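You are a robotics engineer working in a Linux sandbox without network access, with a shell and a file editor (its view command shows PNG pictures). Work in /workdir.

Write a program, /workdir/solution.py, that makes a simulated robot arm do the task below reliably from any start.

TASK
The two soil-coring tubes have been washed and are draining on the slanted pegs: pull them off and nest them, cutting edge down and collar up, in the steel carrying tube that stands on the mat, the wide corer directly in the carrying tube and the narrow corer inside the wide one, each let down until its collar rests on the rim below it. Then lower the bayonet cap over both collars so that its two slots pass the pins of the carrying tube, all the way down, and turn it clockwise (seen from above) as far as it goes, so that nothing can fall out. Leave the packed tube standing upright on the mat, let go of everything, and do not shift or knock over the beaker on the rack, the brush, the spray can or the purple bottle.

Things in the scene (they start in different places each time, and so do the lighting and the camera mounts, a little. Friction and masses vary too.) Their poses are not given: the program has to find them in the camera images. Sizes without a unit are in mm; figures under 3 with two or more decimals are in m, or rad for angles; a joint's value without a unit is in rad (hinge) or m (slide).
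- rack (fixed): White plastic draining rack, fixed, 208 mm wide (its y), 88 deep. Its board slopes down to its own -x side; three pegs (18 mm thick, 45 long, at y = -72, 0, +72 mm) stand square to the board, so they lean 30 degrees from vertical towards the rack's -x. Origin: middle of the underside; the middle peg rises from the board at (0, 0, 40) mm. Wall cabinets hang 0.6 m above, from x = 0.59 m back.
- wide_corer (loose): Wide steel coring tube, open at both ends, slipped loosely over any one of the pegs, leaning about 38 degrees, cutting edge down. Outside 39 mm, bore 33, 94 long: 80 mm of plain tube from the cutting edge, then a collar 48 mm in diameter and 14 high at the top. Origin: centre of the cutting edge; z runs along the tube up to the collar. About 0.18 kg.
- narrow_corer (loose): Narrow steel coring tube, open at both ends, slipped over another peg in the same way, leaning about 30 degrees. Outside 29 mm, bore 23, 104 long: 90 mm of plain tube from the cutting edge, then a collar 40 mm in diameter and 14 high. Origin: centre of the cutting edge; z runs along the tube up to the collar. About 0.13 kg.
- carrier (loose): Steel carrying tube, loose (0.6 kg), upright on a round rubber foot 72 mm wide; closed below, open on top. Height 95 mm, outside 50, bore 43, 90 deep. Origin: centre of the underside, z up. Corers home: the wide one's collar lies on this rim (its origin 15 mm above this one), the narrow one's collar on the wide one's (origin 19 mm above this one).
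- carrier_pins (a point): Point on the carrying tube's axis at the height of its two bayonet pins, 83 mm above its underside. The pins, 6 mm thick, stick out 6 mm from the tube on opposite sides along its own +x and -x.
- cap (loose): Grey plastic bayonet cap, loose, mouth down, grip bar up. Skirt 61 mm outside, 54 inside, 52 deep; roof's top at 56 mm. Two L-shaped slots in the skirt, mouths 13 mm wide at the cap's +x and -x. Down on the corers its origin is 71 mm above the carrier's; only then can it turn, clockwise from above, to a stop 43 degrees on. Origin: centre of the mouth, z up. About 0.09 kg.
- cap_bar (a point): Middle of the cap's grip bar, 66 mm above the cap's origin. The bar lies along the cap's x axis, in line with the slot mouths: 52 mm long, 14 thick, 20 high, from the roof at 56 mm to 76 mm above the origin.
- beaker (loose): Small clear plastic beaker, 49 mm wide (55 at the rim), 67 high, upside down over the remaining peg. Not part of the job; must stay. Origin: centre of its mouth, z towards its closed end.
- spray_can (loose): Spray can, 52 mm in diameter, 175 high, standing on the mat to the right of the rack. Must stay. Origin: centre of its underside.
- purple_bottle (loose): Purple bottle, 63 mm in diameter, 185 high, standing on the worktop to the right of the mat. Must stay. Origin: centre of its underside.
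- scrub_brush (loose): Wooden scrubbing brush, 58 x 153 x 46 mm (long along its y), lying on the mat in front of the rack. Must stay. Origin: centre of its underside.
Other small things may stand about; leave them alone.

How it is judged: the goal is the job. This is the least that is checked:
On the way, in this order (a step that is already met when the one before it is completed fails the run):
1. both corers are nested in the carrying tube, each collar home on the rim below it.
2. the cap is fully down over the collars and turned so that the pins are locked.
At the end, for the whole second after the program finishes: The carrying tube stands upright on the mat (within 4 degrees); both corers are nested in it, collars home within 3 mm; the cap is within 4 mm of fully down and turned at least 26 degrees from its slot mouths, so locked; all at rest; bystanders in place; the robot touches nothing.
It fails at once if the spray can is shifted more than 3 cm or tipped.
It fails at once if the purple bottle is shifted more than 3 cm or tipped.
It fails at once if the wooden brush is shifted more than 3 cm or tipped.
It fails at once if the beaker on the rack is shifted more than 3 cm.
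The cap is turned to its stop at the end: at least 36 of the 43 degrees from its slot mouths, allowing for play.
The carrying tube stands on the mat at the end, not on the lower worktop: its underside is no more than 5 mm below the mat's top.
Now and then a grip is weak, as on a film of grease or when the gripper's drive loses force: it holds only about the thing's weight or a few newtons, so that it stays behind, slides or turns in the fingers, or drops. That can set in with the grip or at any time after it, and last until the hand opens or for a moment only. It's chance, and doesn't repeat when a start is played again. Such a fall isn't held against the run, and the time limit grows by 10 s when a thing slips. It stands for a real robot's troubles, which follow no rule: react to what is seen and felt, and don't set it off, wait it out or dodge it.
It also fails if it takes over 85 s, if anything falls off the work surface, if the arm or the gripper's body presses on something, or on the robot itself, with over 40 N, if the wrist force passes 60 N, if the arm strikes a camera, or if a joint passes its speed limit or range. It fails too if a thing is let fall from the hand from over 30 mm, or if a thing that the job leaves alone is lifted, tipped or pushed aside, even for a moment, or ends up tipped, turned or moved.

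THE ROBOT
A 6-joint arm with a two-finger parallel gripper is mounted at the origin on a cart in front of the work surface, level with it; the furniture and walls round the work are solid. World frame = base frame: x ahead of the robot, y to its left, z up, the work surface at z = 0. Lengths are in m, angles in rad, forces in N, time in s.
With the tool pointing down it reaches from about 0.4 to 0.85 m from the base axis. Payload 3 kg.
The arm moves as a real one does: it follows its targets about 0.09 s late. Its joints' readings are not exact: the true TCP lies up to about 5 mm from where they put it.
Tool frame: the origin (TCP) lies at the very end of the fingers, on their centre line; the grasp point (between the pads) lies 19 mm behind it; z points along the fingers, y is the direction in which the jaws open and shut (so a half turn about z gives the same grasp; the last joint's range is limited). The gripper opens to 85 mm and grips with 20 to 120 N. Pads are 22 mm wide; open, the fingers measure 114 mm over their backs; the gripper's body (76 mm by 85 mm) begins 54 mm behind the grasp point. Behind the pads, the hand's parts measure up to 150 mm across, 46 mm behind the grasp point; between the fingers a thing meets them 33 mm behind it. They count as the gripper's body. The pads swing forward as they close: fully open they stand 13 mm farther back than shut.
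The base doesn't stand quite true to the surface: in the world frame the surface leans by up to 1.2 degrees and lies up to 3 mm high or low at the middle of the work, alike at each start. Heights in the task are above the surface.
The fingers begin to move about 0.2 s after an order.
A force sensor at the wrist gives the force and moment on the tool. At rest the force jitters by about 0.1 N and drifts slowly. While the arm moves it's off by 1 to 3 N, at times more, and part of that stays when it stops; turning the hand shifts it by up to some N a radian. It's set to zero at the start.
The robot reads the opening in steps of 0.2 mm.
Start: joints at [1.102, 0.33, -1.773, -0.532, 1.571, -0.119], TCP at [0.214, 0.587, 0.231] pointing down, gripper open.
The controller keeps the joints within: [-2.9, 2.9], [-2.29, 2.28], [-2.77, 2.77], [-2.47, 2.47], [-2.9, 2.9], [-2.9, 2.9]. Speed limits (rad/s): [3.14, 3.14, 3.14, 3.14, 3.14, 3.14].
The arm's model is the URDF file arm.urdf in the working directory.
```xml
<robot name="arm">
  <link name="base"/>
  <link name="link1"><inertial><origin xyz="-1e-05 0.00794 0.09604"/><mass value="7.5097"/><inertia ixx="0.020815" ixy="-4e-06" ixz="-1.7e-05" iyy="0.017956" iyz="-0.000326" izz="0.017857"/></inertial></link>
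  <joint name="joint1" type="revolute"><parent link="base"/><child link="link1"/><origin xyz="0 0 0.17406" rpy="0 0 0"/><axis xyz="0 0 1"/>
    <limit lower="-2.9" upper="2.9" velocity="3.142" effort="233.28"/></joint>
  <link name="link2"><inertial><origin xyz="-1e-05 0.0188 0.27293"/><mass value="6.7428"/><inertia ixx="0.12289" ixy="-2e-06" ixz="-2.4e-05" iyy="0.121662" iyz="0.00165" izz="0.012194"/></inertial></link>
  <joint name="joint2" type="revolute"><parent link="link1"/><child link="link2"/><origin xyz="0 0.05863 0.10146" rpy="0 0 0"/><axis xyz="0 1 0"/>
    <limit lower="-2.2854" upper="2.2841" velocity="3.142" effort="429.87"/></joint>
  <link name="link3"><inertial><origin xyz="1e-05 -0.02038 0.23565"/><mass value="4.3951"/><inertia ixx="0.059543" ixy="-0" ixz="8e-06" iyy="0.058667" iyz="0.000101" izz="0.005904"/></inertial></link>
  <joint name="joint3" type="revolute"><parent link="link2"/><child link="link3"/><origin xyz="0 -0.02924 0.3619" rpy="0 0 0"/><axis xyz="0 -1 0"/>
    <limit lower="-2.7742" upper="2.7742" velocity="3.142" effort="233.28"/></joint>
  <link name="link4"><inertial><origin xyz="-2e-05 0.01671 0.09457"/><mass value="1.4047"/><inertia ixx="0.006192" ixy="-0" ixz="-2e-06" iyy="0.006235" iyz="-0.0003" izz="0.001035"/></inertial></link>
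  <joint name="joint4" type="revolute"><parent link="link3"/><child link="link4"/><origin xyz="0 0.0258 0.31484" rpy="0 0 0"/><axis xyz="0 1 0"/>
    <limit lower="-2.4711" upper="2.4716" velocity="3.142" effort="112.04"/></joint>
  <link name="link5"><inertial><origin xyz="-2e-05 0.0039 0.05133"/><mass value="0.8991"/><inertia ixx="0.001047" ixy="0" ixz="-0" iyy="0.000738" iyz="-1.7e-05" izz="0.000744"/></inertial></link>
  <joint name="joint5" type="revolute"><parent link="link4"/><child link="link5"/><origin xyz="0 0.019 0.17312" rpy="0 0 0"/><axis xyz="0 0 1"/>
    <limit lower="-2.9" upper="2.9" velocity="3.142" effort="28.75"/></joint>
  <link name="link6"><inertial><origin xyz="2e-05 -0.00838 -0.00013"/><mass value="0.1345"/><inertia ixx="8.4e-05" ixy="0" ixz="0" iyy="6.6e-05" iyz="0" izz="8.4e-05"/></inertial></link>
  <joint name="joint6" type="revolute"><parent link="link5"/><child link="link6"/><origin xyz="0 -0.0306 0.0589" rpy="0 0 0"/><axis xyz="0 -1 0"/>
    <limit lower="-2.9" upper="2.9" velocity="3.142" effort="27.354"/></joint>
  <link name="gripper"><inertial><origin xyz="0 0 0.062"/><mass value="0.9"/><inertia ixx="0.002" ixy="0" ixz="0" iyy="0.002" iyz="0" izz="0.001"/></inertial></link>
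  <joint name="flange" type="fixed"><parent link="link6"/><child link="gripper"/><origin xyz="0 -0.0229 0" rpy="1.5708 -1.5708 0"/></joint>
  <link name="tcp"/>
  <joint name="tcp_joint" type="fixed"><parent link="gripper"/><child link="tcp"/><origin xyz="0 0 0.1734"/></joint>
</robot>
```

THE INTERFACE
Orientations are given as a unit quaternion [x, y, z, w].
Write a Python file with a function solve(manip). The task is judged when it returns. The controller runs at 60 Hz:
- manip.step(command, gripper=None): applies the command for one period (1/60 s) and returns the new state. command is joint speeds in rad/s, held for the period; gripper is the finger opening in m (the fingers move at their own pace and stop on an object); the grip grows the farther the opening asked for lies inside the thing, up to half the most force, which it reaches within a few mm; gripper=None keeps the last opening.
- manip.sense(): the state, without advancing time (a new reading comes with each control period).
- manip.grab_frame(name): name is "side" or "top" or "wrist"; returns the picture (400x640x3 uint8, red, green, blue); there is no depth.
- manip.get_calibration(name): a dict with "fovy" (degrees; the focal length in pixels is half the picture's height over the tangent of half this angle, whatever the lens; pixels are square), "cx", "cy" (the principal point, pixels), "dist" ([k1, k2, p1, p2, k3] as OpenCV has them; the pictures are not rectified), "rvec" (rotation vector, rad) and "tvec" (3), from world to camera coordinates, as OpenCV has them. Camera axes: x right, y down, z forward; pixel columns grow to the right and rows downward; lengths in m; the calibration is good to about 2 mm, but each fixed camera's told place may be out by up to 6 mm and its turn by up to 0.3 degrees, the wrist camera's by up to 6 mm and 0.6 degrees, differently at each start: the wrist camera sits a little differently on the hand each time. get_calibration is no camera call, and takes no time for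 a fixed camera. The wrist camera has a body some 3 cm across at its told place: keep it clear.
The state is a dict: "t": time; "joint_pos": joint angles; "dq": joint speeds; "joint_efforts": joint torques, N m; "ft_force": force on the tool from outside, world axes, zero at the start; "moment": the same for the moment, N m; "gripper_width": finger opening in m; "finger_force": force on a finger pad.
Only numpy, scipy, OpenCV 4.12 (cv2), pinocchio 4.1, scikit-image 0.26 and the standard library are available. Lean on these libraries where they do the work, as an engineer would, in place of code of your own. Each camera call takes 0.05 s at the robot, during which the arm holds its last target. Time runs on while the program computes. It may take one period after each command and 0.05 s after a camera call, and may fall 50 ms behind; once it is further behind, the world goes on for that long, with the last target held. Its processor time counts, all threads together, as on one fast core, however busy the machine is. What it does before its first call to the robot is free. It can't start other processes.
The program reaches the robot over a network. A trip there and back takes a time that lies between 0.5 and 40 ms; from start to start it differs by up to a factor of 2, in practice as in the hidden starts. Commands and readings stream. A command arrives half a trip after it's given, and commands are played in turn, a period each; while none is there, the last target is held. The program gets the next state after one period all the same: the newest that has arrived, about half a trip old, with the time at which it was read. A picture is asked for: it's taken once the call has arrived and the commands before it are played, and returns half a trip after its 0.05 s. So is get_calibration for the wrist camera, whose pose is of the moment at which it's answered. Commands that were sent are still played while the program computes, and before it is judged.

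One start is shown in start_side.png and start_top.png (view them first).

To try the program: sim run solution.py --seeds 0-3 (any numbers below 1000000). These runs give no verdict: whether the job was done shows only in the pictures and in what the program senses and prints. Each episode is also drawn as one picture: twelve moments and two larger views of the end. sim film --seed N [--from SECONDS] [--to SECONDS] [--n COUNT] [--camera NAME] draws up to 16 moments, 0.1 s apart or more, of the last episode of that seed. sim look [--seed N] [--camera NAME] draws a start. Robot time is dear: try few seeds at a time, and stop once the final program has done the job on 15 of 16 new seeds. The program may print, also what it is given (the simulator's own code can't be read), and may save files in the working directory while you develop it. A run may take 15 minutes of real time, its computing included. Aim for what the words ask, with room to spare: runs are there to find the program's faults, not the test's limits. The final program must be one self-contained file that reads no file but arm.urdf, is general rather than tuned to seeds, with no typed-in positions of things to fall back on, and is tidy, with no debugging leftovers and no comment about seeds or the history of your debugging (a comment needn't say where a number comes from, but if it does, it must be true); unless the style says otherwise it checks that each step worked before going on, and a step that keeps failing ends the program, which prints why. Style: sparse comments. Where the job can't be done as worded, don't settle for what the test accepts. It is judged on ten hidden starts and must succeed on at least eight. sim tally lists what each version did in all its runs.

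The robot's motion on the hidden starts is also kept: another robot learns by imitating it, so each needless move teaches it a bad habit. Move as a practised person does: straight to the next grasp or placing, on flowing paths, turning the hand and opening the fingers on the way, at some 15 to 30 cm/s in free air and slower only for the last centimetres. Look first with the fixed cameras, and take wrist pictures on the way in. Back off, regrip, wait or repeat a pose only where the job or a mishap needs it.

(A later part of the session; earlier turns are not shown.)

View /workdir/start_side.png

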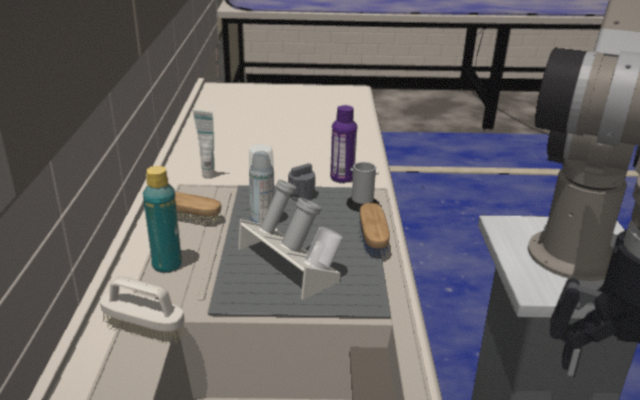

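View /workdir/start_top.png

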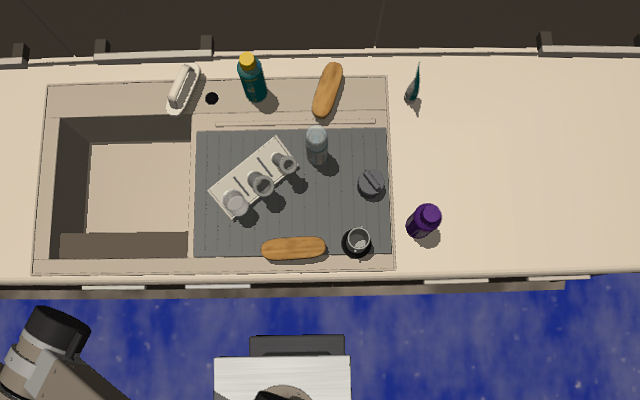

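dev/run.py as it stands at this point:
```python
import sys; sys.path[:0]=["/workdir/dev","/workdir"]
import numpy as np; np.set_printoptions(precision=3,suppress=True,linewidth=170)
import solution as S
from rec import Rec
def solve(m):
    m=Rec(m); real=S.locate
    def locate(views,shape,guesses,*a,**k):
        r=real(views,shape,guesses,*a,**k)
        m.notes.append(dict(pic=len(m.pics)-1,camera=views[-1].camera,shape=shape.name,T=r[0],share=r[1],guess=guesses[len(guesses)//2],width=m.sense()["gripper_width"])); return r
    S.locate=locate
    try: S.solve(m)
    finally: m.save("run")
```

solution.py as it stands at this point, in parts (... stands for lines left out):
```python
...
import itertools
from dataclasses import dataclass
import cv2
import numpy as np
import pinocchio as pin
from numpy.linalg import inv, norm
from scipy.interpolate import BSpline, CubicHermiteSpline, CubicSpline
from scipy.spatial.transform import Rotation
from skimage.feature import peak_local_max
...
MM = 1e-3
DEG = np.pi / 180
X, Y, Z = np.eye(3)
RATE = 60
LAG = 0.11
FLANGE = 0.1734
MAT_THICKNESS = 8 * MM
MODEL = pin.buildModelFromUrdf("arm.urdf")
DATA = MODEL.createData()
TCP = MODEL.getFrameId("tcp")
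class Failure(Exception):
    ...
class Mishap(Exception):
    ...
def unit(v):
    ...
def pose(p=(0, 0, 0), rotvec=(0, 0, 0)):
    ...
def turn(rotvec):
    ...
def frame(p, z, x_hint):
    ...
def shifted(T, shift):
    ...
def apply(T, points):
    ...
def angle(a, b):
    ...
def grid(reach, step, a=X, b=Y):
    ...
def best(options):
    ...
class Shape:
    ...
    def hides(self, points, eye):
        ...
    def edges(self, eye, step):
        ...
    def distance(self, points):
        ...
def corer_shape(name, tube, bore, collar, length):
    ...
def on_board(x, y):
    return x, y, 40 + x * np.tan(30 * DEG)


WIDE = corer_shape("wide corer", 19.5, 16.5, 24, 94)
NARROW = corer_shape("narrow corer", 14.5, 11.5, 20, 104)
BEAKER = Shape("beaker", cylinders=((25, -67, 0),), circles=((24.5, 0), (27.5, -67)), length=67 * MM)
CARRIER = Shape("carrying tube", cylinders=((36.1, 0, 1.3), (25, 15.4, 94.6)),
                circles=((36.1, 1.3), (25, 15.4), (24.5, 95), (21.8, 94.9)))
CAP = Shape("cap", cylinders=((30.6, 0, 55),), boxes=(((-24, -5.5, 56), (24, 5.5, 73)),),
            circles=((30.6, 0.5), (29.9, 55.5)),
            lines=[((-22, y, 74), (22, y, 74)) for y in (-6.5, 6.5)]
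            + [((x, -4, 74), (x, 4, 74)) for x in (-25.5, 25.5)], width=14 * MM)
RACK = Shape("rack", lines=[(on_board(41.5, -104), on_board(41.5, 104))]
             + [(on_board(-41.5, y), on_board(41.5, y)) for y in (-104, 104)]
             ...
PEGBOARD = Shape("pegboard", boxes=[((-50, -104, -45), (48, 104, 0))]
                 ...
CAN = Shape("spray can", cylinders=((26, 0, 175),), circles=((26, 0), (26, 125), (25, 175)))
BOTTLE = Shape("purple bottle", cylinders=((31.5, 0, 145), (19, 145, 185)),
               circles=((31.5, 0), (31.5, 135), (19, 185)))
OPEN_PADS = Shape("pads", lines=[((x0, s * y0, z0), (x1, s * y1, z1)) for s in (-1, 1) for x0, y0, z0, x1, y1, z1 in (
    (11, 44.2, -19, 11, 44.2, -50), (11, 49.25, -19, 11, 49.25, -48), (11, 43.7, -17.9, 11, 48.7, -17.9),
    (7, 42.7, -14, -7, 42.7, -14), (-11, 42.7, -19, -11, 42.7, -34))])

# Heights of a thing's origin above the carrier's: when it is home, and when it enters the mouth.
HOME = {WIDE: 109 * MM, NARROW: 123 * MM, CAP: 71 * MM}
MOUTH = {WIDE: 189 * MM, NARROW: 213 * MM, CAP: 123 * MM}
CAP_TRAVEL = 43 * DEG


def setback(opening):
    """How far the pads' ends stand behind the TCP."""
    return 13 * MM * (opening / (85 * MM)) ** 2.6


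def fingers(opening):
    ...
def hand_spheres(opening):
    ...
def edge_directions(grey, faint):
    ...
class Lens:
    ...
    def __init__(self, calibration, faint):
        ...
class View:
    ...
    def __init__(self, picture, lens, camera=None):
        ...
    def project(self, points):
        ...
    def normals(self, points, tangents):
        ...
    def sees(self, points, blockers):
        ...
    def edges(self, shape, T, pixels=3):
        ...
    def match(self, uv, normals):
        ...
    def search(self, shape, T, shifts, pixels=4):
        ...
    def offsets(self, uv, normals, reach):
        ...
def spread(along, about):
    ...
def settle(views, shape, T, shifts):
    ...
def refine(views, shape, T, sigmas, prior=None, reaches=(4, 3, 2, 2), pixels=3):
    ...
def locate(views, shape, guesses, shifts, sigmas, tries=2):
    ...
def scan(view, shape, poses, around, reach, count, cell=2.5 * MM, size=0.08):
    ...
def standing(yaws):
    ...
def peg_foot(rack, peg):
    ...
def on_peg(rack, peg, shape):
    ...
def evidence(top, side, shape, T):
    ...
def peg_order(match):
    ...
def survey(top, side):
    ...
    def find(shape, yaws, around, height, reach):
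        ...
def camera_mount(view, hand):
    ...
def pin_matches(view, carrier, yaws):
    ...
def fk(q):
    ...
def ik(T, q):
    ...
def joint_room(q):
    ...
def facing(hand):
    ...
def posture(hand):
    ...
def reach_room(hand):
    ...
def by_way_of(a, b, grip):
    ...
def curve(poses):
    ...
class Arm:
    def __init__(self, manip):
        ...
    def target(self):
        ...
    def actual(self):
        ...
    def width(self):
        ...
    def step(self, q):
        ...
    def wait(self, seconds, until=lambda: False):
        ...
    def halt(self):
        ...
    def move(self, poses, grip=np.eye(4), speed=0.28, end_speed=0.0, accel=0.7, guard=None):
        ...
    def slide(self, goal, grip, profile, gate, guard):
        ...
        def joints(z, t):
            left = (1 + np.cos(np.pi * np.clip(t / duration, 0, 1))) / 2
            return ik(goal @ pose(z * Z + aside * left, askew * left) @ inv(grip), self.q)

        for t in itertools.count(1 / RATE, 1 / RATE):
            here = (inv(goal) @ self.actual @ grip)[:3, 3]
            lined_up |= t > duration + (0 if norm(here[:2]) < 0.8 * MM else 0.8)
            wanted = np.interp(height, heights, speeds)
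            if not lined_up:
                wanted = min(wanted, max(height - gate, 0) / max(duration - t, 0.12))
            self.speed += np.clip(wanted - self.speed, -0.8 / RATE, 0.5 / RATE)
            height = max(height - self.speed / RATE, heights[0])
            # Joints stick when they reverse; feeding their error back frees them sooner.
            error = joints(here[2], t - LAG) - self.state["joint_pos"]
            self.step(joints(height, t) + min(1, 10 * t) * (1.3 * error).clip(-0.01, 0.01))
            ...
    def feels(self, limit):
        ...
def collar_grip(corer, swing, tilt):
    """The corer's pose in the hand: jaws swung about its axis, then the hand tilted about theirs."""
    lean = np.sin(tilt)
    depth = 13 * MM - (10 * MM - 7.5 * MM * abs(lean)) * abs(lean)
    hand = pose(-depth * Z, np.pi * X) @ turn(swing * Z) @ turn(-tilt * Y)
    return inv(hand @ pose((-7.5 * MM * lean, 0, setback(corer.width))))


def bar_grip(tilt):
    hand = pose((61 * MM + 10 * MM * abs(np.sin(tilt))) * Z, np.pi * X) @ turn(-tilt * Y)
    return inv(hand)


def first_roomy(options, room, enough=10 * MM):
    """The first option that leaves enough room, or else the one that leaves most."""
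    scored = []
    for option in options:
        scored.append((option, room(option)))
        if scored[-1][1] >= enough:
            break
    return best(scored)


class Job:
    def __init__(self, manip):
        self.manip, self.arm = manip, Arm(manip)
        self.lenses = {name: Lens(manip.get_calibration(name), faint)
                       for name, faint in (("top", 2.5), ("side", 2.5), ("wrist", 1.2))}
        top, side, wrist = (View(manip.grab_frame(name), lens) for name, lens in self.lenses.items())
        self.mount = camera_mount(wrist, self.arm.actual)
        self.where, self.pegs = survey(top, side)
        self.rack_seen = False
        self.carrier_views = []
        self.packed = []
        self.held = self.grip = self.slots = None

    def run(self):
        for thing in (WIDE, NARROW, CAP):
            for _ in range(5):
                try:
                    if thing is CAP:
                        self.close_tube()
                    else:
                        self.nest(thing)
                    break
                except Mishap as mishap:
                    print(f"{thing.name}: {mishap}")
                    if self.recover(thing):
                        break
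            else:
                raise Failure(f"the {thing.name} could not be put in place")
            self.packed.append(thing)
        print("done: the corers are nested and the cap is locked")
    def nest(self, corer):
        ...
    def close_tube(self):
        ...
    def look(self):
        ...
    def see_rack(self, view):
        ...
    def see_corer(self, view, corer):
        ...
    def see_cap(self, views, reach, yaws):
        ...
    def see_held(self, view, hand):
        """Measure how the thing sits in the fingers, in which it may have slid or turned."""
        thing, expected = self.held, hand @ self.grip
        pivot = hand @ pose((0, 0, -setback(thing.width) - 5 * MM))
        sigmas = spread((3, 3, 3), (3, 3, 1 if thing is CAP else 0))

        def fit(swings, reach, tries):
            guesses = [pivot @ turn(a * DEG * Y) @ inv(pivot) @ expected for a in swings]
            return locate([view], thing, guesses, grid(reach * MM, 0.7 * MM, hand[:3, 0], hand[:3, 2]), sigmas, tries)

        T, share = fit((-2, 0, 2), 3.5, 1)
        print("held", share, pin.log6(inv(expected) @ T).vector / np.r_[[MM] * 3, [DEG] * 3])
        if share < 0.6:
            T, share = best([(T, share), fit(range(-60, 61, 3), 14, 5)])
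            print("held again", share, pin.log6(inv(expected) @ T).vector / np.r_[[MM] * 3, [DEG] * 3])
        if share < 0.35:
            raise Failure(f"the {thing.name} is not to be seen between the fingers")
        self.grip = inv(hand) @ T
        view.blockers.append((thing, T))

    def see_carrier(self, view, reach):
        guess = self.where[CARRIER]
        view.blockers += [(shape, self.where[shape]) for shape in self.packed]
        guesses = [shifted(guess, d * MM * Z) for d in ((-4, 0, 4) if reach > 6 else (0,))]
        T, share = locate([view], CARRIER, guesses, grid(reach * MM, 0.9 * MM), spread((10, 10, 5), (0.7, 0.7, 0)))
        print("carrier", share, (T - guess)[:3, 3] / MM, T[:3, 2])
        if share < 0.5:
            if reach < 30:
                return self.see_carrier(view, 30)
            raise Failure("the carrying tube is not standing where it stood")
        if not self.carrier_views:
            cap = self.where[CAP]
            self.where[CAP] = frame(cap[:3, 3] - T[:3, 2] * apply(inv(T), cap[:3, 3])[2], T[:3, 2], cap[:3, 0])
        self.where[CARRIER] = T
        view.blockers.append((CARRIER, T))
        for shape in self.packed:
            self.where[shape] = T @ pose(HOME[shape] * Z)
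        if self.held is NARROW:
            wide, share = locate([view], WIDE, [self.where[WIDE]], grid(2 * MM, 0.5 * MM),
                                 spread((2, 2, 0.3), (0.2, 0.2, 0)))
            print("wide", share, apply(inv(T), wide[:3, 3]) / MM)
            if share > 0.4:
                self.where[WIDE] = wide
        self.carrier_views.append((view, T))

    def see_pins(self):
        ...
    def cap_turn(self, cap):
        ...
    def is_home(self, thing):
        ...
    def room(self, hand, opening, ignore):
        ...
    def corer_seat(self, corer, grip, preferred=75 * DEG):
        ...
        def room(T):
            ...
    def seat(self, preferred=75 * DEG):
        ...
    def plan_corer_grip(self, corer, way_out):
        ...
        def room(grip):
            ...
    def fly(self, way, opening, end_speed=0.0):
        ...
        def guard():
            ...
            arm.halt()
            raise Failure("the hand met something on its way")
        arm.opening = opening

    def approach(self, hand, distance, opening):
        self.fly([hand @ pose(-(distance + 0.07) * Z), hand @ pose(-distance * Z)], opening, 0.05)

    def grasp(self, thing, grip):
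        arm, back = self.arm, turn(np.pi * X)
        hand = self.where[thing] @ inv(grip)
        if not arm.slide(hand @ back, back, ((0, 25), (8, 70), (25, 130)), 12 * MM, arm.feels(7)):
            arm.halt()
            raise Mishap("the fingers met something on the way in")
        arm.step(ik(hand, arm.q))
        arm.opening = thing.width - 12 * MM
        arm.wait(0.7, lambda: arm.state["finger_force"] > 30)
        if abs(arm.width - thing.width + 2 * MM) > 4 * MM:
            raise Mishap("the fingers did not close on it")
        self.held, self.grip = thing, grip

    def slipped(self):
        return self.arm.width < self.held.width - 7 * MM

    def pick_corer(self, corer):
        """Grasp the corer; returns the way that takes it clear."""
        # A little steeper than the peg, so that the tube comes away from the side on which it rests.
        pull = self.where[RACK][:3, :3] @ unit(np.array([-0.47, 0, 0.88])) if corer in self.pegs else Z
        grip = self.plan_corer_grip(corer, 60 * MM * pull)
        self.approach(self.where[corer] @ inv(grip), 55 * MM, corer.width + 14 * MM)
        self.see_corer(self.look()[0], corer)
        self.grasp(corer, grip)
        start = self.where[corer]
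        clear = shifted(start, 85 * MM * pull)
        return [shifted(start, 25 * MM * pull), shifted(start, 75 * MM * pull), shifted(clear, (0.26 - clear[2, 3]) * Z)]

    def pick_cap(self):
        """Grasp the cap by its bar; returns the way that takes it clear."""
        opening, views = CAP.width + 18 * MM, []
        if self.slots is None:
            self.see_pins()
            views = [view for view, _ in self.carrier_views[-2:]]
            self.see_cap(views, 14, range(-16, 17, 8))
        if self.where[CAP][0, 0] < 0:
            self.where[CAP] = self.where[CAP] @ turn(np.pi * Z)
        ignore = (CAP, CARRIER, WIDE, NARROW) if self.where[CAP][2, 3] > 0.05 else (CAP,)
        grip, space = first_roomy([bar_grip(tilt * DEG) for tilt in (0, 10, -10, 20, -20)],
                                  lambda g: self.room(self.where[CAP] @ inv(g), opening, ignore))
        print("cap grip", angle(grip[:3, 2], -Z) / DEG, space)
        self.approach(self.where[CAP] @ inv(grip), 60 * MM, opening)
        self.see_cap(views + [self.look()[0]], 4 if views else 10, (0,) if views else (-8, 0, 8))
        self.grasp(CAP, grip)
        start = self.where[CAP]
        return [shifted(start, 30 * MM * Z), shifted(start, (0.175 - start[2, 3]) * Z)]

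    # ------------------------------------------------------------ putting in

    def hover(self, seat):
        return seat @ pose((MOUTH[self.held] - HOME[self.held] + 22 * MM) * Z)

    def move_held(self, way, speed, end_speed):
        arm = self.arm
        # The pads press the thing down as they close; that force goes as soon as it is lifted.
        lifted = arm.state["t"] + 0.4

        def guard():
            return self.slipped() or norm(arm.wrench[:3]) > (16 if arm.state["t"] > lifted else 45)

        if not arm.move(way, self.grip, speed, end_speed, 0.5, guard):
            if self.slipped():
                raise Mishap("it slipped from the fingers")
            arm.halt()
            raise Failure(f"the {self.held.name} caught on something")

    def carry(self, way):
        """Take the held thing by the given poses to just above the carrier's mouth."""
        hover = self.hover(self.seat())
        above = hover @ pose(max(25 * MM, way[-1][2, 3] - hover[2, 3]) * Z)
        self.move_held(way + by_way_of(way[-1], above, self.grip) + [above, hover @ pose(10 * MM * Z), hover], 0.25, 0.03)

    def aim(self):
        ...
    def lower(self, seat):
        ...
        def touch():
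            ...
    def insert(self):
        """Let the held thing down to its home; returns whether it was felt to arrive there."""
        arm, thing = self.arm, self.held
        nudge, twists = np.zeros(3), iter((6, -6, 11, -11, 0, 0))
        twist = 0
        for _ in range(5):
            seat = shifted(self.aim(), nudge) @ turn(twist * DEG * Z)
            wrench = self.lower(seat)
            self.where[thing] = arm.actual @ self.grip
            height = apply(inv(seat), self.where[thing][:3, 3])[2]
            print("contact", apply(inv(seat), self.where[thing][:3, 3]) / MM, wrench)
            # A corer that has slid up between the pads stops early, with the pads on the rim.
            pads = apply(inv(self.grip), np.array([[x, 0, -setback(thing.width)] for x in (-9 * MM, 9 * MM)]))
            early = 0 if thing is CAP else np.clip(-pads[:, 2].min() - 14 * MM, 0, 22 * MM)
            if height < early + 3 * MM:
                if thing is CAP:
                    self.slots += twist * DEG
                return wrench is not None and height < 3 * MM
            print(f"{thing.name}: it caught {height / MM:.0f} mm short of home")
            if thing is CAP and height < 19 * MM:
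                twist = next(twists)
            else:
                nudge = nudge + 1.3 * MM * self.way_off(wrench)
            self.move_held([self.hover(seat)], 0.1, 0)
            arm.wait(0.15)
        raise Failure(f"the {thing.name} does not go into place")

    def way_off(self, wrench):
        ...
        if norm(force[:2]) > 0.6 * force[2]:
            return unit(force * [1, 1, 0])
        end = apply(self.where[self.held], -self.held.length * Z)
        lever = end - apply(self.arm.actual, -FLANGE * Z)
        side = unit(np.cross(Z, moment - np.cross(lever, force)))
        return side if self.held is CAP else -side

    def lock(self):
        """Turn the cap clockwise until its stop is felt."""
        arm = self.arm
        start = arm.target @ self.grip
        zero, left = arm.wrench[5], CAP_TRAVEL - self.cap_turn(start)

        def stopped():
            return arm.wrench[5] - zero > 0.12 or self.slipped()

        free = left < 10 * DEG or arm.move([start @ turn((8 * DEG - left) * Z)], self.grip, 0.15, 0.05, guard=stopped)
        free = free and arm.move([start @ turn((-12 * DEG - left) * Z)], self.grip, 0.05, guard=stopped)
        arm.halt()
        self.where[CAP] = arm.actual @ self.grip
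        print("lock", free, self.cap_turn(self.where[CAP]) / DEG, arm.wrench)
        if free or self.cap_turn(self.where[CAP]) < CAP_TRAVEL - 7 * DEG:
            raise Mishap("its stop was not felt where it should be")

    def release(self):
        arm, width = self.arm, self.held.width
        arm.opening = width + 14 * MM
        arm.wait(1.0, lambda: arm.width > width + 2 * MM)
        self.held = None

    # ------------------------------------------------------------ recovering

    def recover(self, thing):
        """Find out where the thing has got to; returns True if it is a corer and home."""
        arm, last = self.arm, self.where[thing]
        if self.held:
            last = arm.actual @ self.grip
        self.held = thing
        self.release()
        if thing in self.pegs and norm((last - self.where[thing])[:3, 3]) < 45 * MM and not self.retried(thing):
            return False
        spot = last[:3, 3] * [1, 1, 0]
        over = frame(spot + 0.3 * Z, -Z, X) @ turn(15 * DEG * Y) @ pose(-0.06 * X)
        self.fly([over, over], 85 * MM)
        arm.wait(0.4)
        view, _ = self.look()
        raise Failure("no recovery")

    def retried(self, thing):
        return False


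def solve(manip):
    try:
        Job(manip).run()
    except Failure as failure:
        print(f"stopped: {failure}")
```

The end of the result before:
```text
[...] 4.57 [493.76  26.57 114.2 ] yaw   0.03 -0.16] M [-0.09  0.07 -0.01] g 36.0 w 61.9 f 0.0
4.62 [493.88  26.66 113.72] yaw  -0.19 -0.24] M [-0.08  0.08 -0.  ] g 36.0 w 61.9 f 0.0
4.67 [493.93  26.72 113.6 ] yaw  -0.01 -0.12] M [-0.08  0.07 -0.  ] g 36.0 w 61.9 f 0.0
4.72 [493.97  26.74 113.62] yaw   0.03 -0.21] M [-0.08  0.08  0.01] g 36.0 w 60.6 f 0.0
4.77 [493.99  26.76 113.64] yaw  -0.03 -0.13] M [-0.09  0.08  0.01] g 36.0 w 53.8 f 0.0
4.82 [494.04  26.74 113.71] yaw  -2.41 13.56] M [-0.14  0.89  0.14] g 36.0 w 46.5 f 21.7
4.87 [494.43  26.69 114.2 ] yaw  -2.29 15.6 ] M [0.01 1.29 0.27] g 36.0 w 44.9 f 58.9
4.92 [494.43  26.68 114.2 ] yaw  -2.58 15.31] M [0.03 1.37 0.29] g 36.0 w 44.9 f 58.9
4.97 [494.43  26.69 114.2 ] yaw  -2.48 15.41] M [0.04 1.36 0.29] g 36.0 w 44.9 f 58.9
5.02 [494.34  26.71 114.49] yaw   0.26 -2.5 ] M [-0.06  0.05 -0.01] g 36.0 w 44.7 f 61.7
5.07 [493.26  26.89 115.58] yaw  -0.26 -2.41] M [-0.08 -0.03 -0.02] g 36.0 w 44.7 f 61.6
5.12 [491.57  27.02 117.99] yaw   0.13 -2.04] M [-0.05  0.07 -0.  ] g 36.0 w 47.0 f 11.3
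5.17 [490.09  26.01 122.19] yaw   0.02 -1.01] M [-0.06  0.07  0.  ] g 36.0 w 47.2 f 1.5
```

```bash
cd /workdir; python - <<'E'
s=open("solution.py").read()
def rep(a,b):
    global s
    assert a in s,a
    s=s.replace(a,b)
def block(a,b,new):
    global s
    i=s.index(a); j=s.index(b,i); s=s[:i]+new+s[j:]
rep('''((36.1, 0, 1.3), (25, 15.4, 94.6)),
                circles=((36.1, 1.3), (25, 15.4),''','''((36, 0, 3), (25, 17, 94.6)),
                circles=((36, 3), (25, 17),''')
rep(", width=14 * MM)",")")
rep('''            self.step(joints(height, t) + min(1, 10 * t) * (1.3 * error).clip(-0.01, 0.01))''','''            gain = np.where(np.abs(self.state["dq"]) < 0.005, 1.8, 0.5)
            self.step(joints(height, t) + min(1, 10 * t) * (gain * error).clip(-0.01, 0.01))''')
block("def bar_grip","def first_roomy",'''def bar_grip(yaw):
    """The cap's pose in the upright hand, and the width between the pads: across the bar or over its ends."""
    width = (14 if abs(np.sin(yaw)) < 0.5 else 52) * MM
    return inv(turn(yaw * Z) @ pose(60.5 * MM * Z, np.pi * X) @ pose(setback(width) * Z)), width


''')
rep("self.held = self.grip = self.slots = None","self.held = self.grip = self.width = self.slots = None")
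rep("    def grasp(self, thing, grip):","    def grasp(self, thing, grip, width):")
block("        arm.opening = thing.width - 12","    def pick_corer",'''        arm.opening = width - 12 * MM
        arm.wait(0.7, lambda: arm.state["finger_force"] > FIRM)
        self.held, self.grip, self.width = thing, grip, width
        if abs(arm.width - width + 2 * MM) > 4 * MM or arm.state["finger_force"] < FIRM:
            raise Mishap("the fingers did not close firmly on it")

    def slipped(self):
        return self.arm.width < self.width - 7 * MM

''')
rep("CAP_TRAVEL = 43 * DEG\n","CAP_TRAVEL = 43 * DEG\nFIRM = 45  # N on a pad\n")
rep("self.grasp(corer, grip)","self.grasp(corer, grip, corer.width)")
rep("-setback(thing.width) - 5","-setback(self.width) - 5")
rep("-setback(thing.width)] for","-setback(self.width)] for")
rep("spread((3, 3, 3), (3, 3, 1 if thing is CAP else 0))","spread((3, 3, 3), (3, 3, 3 if thing is CAP else 0))")
block("        opening, views = CAP.width","        start = self.where[CAP]",'''        views = []
        if self.slots is None:
            self.see_pins()
            views = [view for view, _ in self.carrier_views[-2:]]
            self.see_cap(views, 14, range(-16, 17, 8))
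        if self.where[CAP][0, 0] < 0:
            self.where[CAP] = self.where[CAP] @ turn(np.pi * Z)
        ignore = (CAP, CARRIER, WIDE, NARROW) if self.where[CAP][2, 3] > 0.05 else (CAP,)

        def room(option):
            grip, width = option
            return self.room(self.where[CAP] @ inv(grip), width + 16 * MM, ignore)

        (grip, width), space = first_roomy([bar_grip(yaw * DEG) for yaw in (0, 90, -90)], room, -5 * MM)
        print("cap grip", width, space)
        if space < -14 * MM:
            raise Failure("there is no room to grasp the cap")
        self.approach(self.where[CAP] @ inv(grip), 60 * MM, width + 16 * MM)
        self.see_cap(views + [self.look()[0]], 4 if views else 10, (0,) if views else (-8, 0, 8))
        self.grasp(CAP, grip, width)
''')
block("    def move_held","    def carry",'''    def move_held(self, way, speed, end_speed, from_rest=False):
        arm, start = self.arm, self.arm.target
        # The pads press the thing down as they close; that force goes as soon as it is lifted.
        lifted = arm.state["t"] + 0.4

        def weak_at_once():
            return from_rest and arm.state["finger_force"] < FIRM and norm((arm.target - start)[:3, 3]) < 35 * MM

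        def caught():
            return norm(arm.wrench[:3]) > (16 if arm.state["t"] > lifted else 45)

        if arm.move(way, self.grip, speed, end_speed, 0.5, lambda: self.slipped() or weak_at_once() or caught()):
            return
        if self.slipped():
            raise Mishap("it slipped from the fingers")
        bumped = caught()
        if bumped:
            arm.halt()
        if from_rest and norm((arm.target - start)[:3, 3]) < 45 * MM:
            arm.move([shifted(start, 2 * MM * Z)], speed=0.08, guard=arm.feels(20))
            raise Mishap("it caught as it was lifted" if bumped else "the grip went weak as it was lifted")
        raise Failure(f"the {self.held.name} caught on something")

''')
rep('''        self.move_held(way + by_way_of(way[-1], above, self.grip) + [above, hover @ pose(10 * MM * Z), hover], 0.25, 0.03)''','''        way = way + by_way_of(way[-1], above, self.grip) + [above, hover @ pose(10 * MM * Z), hover]
        self.move_held(way, 0.25, 0.03, from_rest=True)''')
block("    def lock(self)","def solve",'''    def lock(self):
        """Turn the cap clockwise until its stop is felt. That takes little torque, for the carrier is loose."""
        arm = self.arm
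        start = arm.target
        left = max(CAP_TRAVEL - self.cap_turn(start @ self.grip), 0)
        running = [arm.wrench[5]]

        def stopped():
            if self.cap_turn(arm.actual @ self.grip) < CAP_TRAVEL - 10 * DEG:
                running.append(arm.wrench[5])
                return arm.wrench[5] - running[0] > 0.3
            torques.append(arm.wrench[5] - np.median(running))
            return np.mean(torques[-4:]) > 0.025

        torques = [0, 0, 0]
        free = left < 8 * DEG or arm.move([start @ turn((left - 6 * DEG) * Z)], speed=0.17, end_speed=0.05, guard=stopped)
        free = free and arm.move([start @ turn((left + 12 * DEG) * Z)], speed=0.05, guard=stopped)
        arm.wait(0.05)
        self.where[CAP] = arm.actual @ self.grip
        print("lock", free, self.cap_turn(self.where[CAP]) / DEG, np.median(running) - running[0], np.max(torques), arm.wrench)
        if free or self.cap_turn(self.where[CAP]) < CAP_TRAVEL - 4 * DEG or abs(arm.width - self.width + 2 * MM) > 3 * MM:
            raise Mishap("its stop was not felt where it should be")

    def release(self):
        arm = self.arm
        arm.opening = self.width + 14 * MM
        arm.wait(1.0, lambda: arm.width > self.width + 2 * MM)
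        self.held = None

    # ------------------------------------------------------------ recovering

    def recover(self, thing):
        """Let go and find out where the thing has got to; returns True if it is a corer and home."""
        arm = self.arm
        last = arm.actual @ self.grip if self.held else self.where[thing]
        barely_moved = self.held and norm((last - self.where[thing])[:3, 3]) < 40 * MM
        x, y, _ = apply(inv(self.where[CARRIER]), last[:3, 3])
        over_carrier = np.hypot(x, y) < 30 * MM
        if self.held:
            self.release()
        if barely_moved and not over_carrier:
            return False
        self.pegs.pop(thing, None)
        if over_carrier and thing is not CAP and self.lies_home(thing):
            return True
        for spot in (last, (self.where[RACK] + self.where[CARRIER]) / 2):
            spot = spot[:3, 3] * [1, 1, 0]
            over = frame(spot + 0.28 * Z, -Z, X) @ turn(12 * DEG * Y) @ pose(-0.05 * X)
            self.fly([over], 85 * MM)
            arm.wait(0.4)
            view, _ = self.look()
            self.where.pop(thing, None)
            (T, peg), share = self.find_cap(view, spot) if thing is CAP else self.find_corer(view, thing, spot)
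            print("found", share, peg, T[:3, 2:].T)
            if share > 0.55:
                self.where[thing] = T
                if peg is not None:
                    self.pegs[thing] = peg
                return False
        raise Failure(f"the {thing.name} is not to be found in a pose from which it can be picked up")

    def lies_home(self, corer):
        """Look into the carrier for the corer's bore."""
        seat, _ = self.corer_seat(corer, collar_grip(corer, 0, 20 * DEG))
        self.fly([shifted(seat @ inv(collar_grip(corer, 0, 20 * DEG)), 0.08 * Z)], corer.width + 14 * MM)
        self.arm.wait(0.3)
        view, _ = self.look()
        self.see_carrier(view, 16)
        view.blockers = view.blockers[:1]
        home = self.where[CARRIER] @ pose(HOME[corer] * Z)
        T, share = locate([view], Shape("bore", circles=corer.circles[-2:]), [home], grid(3 * MM, 0.5 * MM),
                          spread((2, 2, 0.5), (0.2, 0.2, 0)))
        print("bore", share)
        self.where[corer] = T
        return share > 0.6

    def find_corer(self, view, corer, spot):
        """A dropped corer: back on a peg, lying, leaning or standing. Returns ((pose, peg), share)."""
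        view.blockers += [(shape, T) for shape, T in self.where.items() if shape.cylinders]
        shifts, found = grid(6 * MM, 1.5 * MM), []
        for peg in {-1, 0, 1} - set(self.pegs.values()):
            T, share = locate([view], corer, on_peg(self.where[RACK], peg, corer), shifts, spread((5, 5, 2), (4, 4, 0)))
            found.append(((T, peg), share))
        floor, radius = self.where[CARRIER][2, 3], corer.width / 2
        for rise, lift in ((3, 0), (20, 0), (20, 25), (90, 0)):
            height = floor + lift * MM + (radius - 2 * MM) * np.cos(rise * DEG) + corer.length / 2 * np.sin(rise * DEG)
            poses = [pose(height * Z, yaw * DEG * Z) @ turn((rise - 90) * DEG * Y) @ pose(corer.length / 2 * Z)
                     for yaw in (range(0, 360, 10) if rise < 90 else [0])]
            for T in scan(view, corer, poses, spot + height * Z, 0.2, 4):
                T, share = locate([view], corer, [T, T @ pose(-corer.length * Z, np.pi * X)], shifts,
                                  spread((8, 8, 8), (8, 8, 0)))
                if T[2, 2] > -0.2 and self.is_clear(apply(T, -corer.length / 2 * Z)) and len(view.edges(corer, T)[0]) > 50:
                    found.append(((frame(T[:3, 3], T[:3, 2], Z if T[2, 2] < 0.98 else X), None), share))
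        return best(found)

    def find_cap(self, view, spot):
        """A dropped cap: on the carrier, or standing on the mat. Returns ((pose, None), share)."""
        carrier, yaws = self.where[CARRIER], range(-90, 90, 10)
        guesses = [carrier @ pose(HOME[CAP] * Z + above * MM * Z, yaw * DEG * Z) for above in (0, 15) for yaw in yaws]
        found = [locate([view], CAP, guesses, grid(4 * MM, MM), spread((4, 4, 4), (2, 2, 8)), tries=4)]
        poses = [frame(carrier[2, 3] * Z, carrier[:3, 2], X) @ turn(yaw * DEG * Z) for yaw in yaws]
        for T in scan(view, CAP, poses, spot + 0.065 * Z, 0.2, 6):
            if self.is_clear(apply(T, 0.03 * Z)):
                found.append(locate([view], CAP, [T], grid(9 * MM, 1.5 * MM), spread((8, 8, 3), (0.5, 0.5, 8))))
        T, share = best(found)
        return (T, None), share

    def is_clear(self, point):
        return all(shape.distance(apply(inv(T), point[None])) > 5 * MM
                   for shape, T in self.where.items() if shape.cylinders)


''')
rep("self.see_carrier(view, 30)","self.see_carrier(view, 30)")
open("solution.py","w").write(s)
E
sim run dev/run.py --seeds 0,2,4,5,6,7
```

```text
seed 0: ran (27.58 s, 0.47 s of it while the program computed)
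  peaks (forces smoothed over 0.04 s; joint_speed as a share of its limit): {'wrist_N': 13.87, 'joint_speed': 0.47}
  printed:
    grip 19.999999999999993 34.41036808759004 0.01253716120190667
    rack 0.8240343347639485 [-6.66  -3.706 -1.248]
    corer 0.8175824175824176 [ 1.731  0.024 -1.6  ] 29.461723967480477
    held 0.7015177065767285 [ 0.942  0.17   0.085  0.016 -0.107 -0.   ]
    carrier 0.9356435643564357 [ 0.831 -0.526  2.859] [0.018 0.003 1.   ]
    contact [-0.101 -0.366 -0.302] [-0.387  1.08   4.981 -0.12   0.171 -0.036]
    grip 19.999999999999993 34.41036808759004 0.0247776387130668
    rack 0.7854077253218884 [-1.839 -0.035  2.662]
    corer 0.8342245989304813 [ 2.791  0.753 -3.325] 29.418249860737507
    held 0.7191489361702128 [-0.068  0.226 -0.09  -0.06   0.213  0.   ]
    carrier 0.8680555555555556 [-0.268 -0.362 -0.75 ] [0.019 0.006 1.   ]
    wide 0.5182186234817814 [ -0.132  -0.148 108.976]
    contact [-0.138 -0.36   0.322] [-0.587  0.524  4.663 -0.161  0.227 -0.051]
    pins -16.5 [-17.0, -16.5] [17.693 22.453]
    cap 0.7572815533980582 [-3.45   0.924  0.202] 11.993787610249832
    cap grip 0.052000000000000005 0.011188655737299248
    cap 0.6170634920634921 [ 0.511 -0.05  -0.436] 13.044229718300587
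    held 0.7375565610859729 [-0.174  0.723 -0.13  -0.15   0.014 -0.117]
    carrier 0.9663865546218487 [-0.598  0.349 -1.051] [0.021 0.005 1.   ]
    pins -17.0 [-17.0, -16.5, -18.0] [17.693 22.453  8.757]
    contact [ 0.632 -0.223  1.284] [-0.677  0.55   5.863  0.138  0.245  0.   ]
    lock False 44.08059144723792 0.01602321476561348 0.041751312499404156 [0.715 0.041 5.405 0.199 0.082 0.058]
    final 0.8351063829787234 [ 0.373 -0.38  72.266] 44.00674408225989
    done: the corers are nested and the cap is locked
    saved run 11
seed 2: ran (27.22 s, 0.47 s of it while the program computed)
  peaks (forces smoothed over 0.04 s; joint_speed as a share of its limit): {'wrist_N': 15.79, 'joint_speed': 0.59}
  printed:
    grip 19.999999999999993 36.30070830414418 0.012594987076809342
    rack 0.8165137614678899 [-8.643 -6.245  0.486]
    corer 0.8400900900900901 [ 1.194  0.14  -2.009] 29.788727136453062
    held 0.8109965635738832 [ 0.911  0.032  0.051 -0.131 -0.062  0.   ]
    carrier 0.9104477611940298 [0.776 1.899 1.008] [0.013 0.    1.   ]
    contact [ 0.051 -0.384  0.068] [-0.192  0.863  3.895 -0.091  0.135 -0.024]
    grip 19.999999999999993 36.30070830414418 0.024611071979790008
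    rack 0.7876106194690266 [-0.478  0.008  1.941]
    corer 0.8801089918256131 [ 2.569  1.019 -3.806] 29.56176996023245
    held 0.8459869848156182 [ 0.294  0.057 -0.058 -0.094  0.11   0.   ]
    carrier 0.9027777777777778 [-0.141 -0.366  0.292] [0.016 0.006 1.   ]
    wide 0.4898785425101215 [  0.408   1.18  109.011]
    contact [ 0.214 -0.431 -0.266] [-1.059  0.666  4.59  -0.194  0.239 -0.059]
    pins 13.5 [13.5, 13.0] [ 9.954 11.373]
    cap 0.7727272727272727 [ 0.031  2.637 -0.372] -1.0798432092057766
    cap grip 0.014 0.0003113346901223654
    cap 0.6354378818737271 [-0.076  0.245  0.467] -0.36219382775680425
    held 0.7894736842105263 [0.153 0.24  0.213 0.236 0.598 0.205]
    carrier 0.9553571428571429 [-0.802  0.203 -0.517] [0.021 0.002 1.   ]
    pins 13.5 [13.5, 13.0, 15.0] [ 9.954 11.373  8.406]
    contact [ 0.43  -0.471  0.537] [-1.175  0.792  6.183  0.251  0.274  0.006]
    lock False 43.10957661849809 0.015214524060725165 0.04547176033783433 [-0.889 -0.104  4.236  0.18   0.136  0.058]
    final 0.7314285714285714 [ 0.207 -0.518 71.706] 44.45337880854003
    done: the corers are nested and the cap is locked
    saved run 13
seed 4: ran (27.38 s, 0.48 s of it while the program computed)
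  peaks (forces smoothed over 0.04 s; joint_speed as a share of its limit): {'wrist_N': 15.73, 'joint_speed': 0.54}
  printed:
    grip 19.999999999999993 62.32171197954667 0.012146354848738567
    rack 0.8950276243093923 [ 4.684 -4.422 -0.794]
    corer 0.841743119266055 [ 3.535 -0.439 -1.936] 29.612020745982658
    held 0.8153310104529616 [ 0.699  0.505 -1.242  0.093 -0.055 -0.   ]
    carrier 0.9183673469387755 [-0.494 -2.035  1.244] [0.013 0.003 1.   ]
    contact [-0.135 -0.416 -0.246] [-0.804  0.288  5.339 -0.276  0.251 -0.062]
    grip 19.999999999999993 35.75666080248947 0.011296012089621072
    rack 0.8127853881278538 [-2.074 -0.7    1.964]
    corer 0.8512396694214877 [ 3.585  0.167 -1.007] 29.378403582027264
    held 0.8501118568232662 [ 0.22   0.104 -0.85   0.001  0.093 -0.   ]
    carrier 0.9290780141843972 [-0.232 -0.32   0.214] [0.015 0.006 1.   ]
    wide 0.6512605042016807 [ -0.298  -0.432 108.98 ]
    contact [-0.314 -0.413 -0.439] [-0.677  0.453  4.753 -0.219  0.257 -0.059]
    pins -26.0 [-26.0, -27.5] [11.934 13.889]
    cap 0.8532423208191127 [0.507 1.439 0.575] 12.52199228546376
    cap grip 0.014 0.019707690448791466
    cap 0.7484008528784648 [-0.144 -0.009  0.22 ] 12.396632775652286
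    held 0.8023952095808383 [-0.774  0.574 -2.029  0.383  0.402  0.214]
    carrier 0.9809523809523809 [-1.245  1.271 -0.889] [ 0.021 -0.003  1.   ]
    pins -26.0 [-26.0, -27.5, -25.5] [11.934 13.889 12.39 ]
    contact [ 0.537 -0.101  0.6  ] [-0.874  0.419  4.071  0.115  0.181 -0.005]
    lock False 45.21414833979802 0.0198117054413639 0.04679672343385779 [1.077 1.498 5.176 0.205 0.014 0.051]
    final 0.8352941176470589 [ 0.26   0.073 72.238] 45.719155357315216
    done: the corers are nested and the cap is locked
    saved run 10
seed 5: ran (27.83 s, 0.47 s of it while the program computed)
  peaks (forces smoothed over 0.04 s; joint_speed as a share of its limit): {'wrist_N': 17.37, 'joint_speed': 0.49}
  printed:
    grip 19.999999999999993 40.628208825592566 0.012594987076809321
    rack 0.7584745762711864 [-1.55  -2.624  2.38 ]
    corer 0.8191964285714286 [ 2.75   0.452 -3.098] 29.61369643889259
    held 0.8576388888888888 [ 0.142 -0.052 -1.373  0.557  0.032  0.   ]
    carrier 0.9222797927461139 [ 0.075  0.002 -0.432] [ 0.012 -0.001  1.   ]
    contact [-0.16  -0.439 -0.561] [-0.944  0.475  6.404 -0.279  0.319 -0.056]
    grip 19.999999999999993 40.628208825592566 0.02207571089885841
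    rack 0.7727272727272727 [-0.52  -0.801 -0.785]
    corer 0.7972222222222223 [ 3.307  1.039 -1.591] 29.55255765787555
    held 0.8543046357615894 [ 0.04   0.031 -0.56  -0.069 -0.077 -0.   ]
    carrier 0.9142857142857143 [-0.043 -0.069  0.284] [0.015 0.003 1.   ]
    wide 0.6804979253112033 [  0.112  -0.166 108.919]
    contact [ 0.12  -0.501 -0.765] [-0.586  0.256  5.337 -0.254  0.226 -0.051]
    pins 13.0 [13.5, 12.5] [8.189 7.313]
    cap 0.8713692946058091 [ 1.25  -3.601 -2.027] 29.72455788305546
    cap grip 0.014 0.019027725951006984
    cap 0.7721822541966427 [-0.226  0.619  0.731] 29.553921210952073
    held 0.7582417582417582 [-0.071 -0.081  0.835  0.063  0.338  0.152]
    carrier 0.9811320754716981 [-1.124  0.087 -2.418] [ 0.019 -0.002  1.   ]
    pins 13.0 [13.5, 12.5, 14.5] [ 8.189  7.313 11.588]
    contact [ 0.222 -0.601  1.794] [-1.267  0.459  5.624  0.18   0.247  0.014]
    lock False 50.467551875861965 -0.00248369225239955 0.026928727515654435 [ 1.033 -0.606  3.55  -0.005 -0.004  0.025]
    final 0.7368421052631579 [ 0.258 -0.471 72.466] 51.47638306428853
    done: the corers are nested and the cap is locked
    saved run 12
seed 6: ran (27.44 s, 0.49 s of it while the program computed)
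  peaks (forces smoothed over 0.04 s; joint_speed as a share of its limit): {'wrist_N': 16.17, 'joint_speed': 0.59}
  printed:
    grip 19.999999999999993 43.04192348814973 0.012594987076809314
    rack 0.7552742616033755 [-3.504 -2.796  1.924]
    corer 0.841991341991342 [ 2.228  0.257 -3.753] 29.80905336887454
    held 0.8429752066115702 [ 0.431  0.07  -0.171  0.1   -0.013  0.   ]
    carrier 0.9655172413793104 [-1.206  1.828 -0.548] [0.014 0.004 1.   ]
    contact [ 0.443 -0.561  0.142] [-0.627  0.981  6.223 -0.172  0.303 -0.059]
    grip 19.999999999999993 43.04192348814973 0.017731512128067433
    rack 0.7802690582959642 [-0.694 -0.281 -1.164]
    corer 0.8502673796791443 [ 3.057  1.067 -2.186] 29.471166174650786
    held 0.8440748440748441 [ 0.647  0.08   0.404 -0.022 -0.003  0.   ]
    carrier 0.9452054794520548 [-0.249 -0.364 -0.257] [0.017 0.007 1.   ]
    wide 0.6625514403292181 [  0.131  -0.187 108.973]
    contact [-0.136 -0.389  0.432] [-0.863  0.325  4.816 -0.209  0.267 -0.073]
    pins -23.5 [-23.5, -23.5] [24.686 22.384]
    cap 0.8548387096774194 [-4.831 -2.126  0.069] -31.10781832088135
    cap grip 0.014 0.023387411919204786
    cap 0.6794354838709677 [-0.258  0.346  0.823] -31.10741073676014
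    held 0.7864583333333334 [-0.283  0.582 -0.431  0.587  0.56   0.985]
    carrier 0.9915254237288136 [-0.989  1.478 -0.975] [ 0.021 -0.004  1.   ]
    pins -23.5 [-23.5, -23.5, -24.0] [24.686 22.384 12.037]
    contact [ 0.601 -0.196  1.576] [-1.252  0.658  6.027  0.231  0.212  0.007]
    lock False 43.50144978296681 0.0173371022967361 0.04762886732485741 [ 0.212 -1.195  4.777  0.194  0.045  0.127]
    final 0.8044692737430168 [ 0.242 -0.049 72.439] 42.26500567618655
    done: the corers are nested and the cap is locked
    saved run 14
seed 7: ran (29.33 s, 0.53 s of it while the program computed)
  peaks (forces smoothed over 0.04 s; joint_speed as a share of its limit): {'wrist_N': 15.87, 'joint_speed': 0.59}
  printed:
    grip 19.999999999999993 39.610840809280845 0.021513179207536037
    rack 0.7887931034482759 [-3.541 -5.059 -1.018]
    corer 0.8205689277899344 [ 1.763  0.53  -0.878] 29.274227367675334
    held 0.7689713322091062 [ 0.724  0.105 -0.89   0.023 -0.194 -0.   ]
    carrier 0.9183673469387755 [-2.315  0.024  3.062] [0.011 0.004 1.   ]
    contact [ 0.102 -0.393 -0.713] [-1.083  0.411  5.439 -0.216  0.362 -0.075]
    grip 19.999999999999993 39.610840809280845 0.019434720686772017
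    rack 0.7767857142857143 [-1.741 -1.484  2.878]
    corer 0.8181818181818182 [ 3.043  1.019 -2.335] 29.204922157622832
    held 0.8464912280701754 [ 0.021  0.112 -0.926  0.159  0.068  0.   ]
    carrier 0.9448275862068966 [-0.242 -0.49  -0.828] [0.015 0.009 1.   ]
    wide 0.4715447154471545 [  0.742   0.862 109.038]
    contact [ 0.01  -0.393  0.021] [-1.136  0.396  4.859 -0.209  0.287 -0.06 ]
    pins 24.5 [19.5, 12.0] [7.225 8.717]
    cap 0.754601226993865 [-3.434 -1.374  0.301] -27.969410234192736
    cap grip 0.052000000000000005 0.012522819802994932
    cap 0.6544943820224719 [0.308 0.609 0.672] -28.12317908094628
    held 0.7442922374429224 [-0.512  0.984 -2.023  0.48   0.438 -0.131]
    carrier 0.9519230769230769 [-1.498  2.575 -1.062] [0.019 0.008 1.   ]
    pins 24.5 [19.5, 12.0, 24.5] [7.225 8.717 6.19 ]
    contact [ 0.574 -0.258  1.238] [-0.663  0.507  4.529  0.146  0.161  0.007]
    lock False 45.04315667473685 0.009831620075993874 0.04805253042845969 [-1.061 -1.003  6.435 -0.103 -0.037  0.063]
    final 0.8556149732620321 [ 1.213  0.673 72.427] 44.48992475764317
    done: the corers are nested and the cap is locked
    saved run 15
seed 0 drawn, picture: /workdir/pics/film_60_0.png
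seed 2 drawn, picture: /workdir/pics/film_60_2.png
seed 4 drawn, picture: /workdir/pics/film_60_4.png
seed 5 drawn, picture: /workdir/pics/film_60_5.png
seed 6 drawn, picture: /workdir/pics/film_60_6.png
seed 7 drawn, picture: /workdir/pics/film_60_7.png
6 run
```

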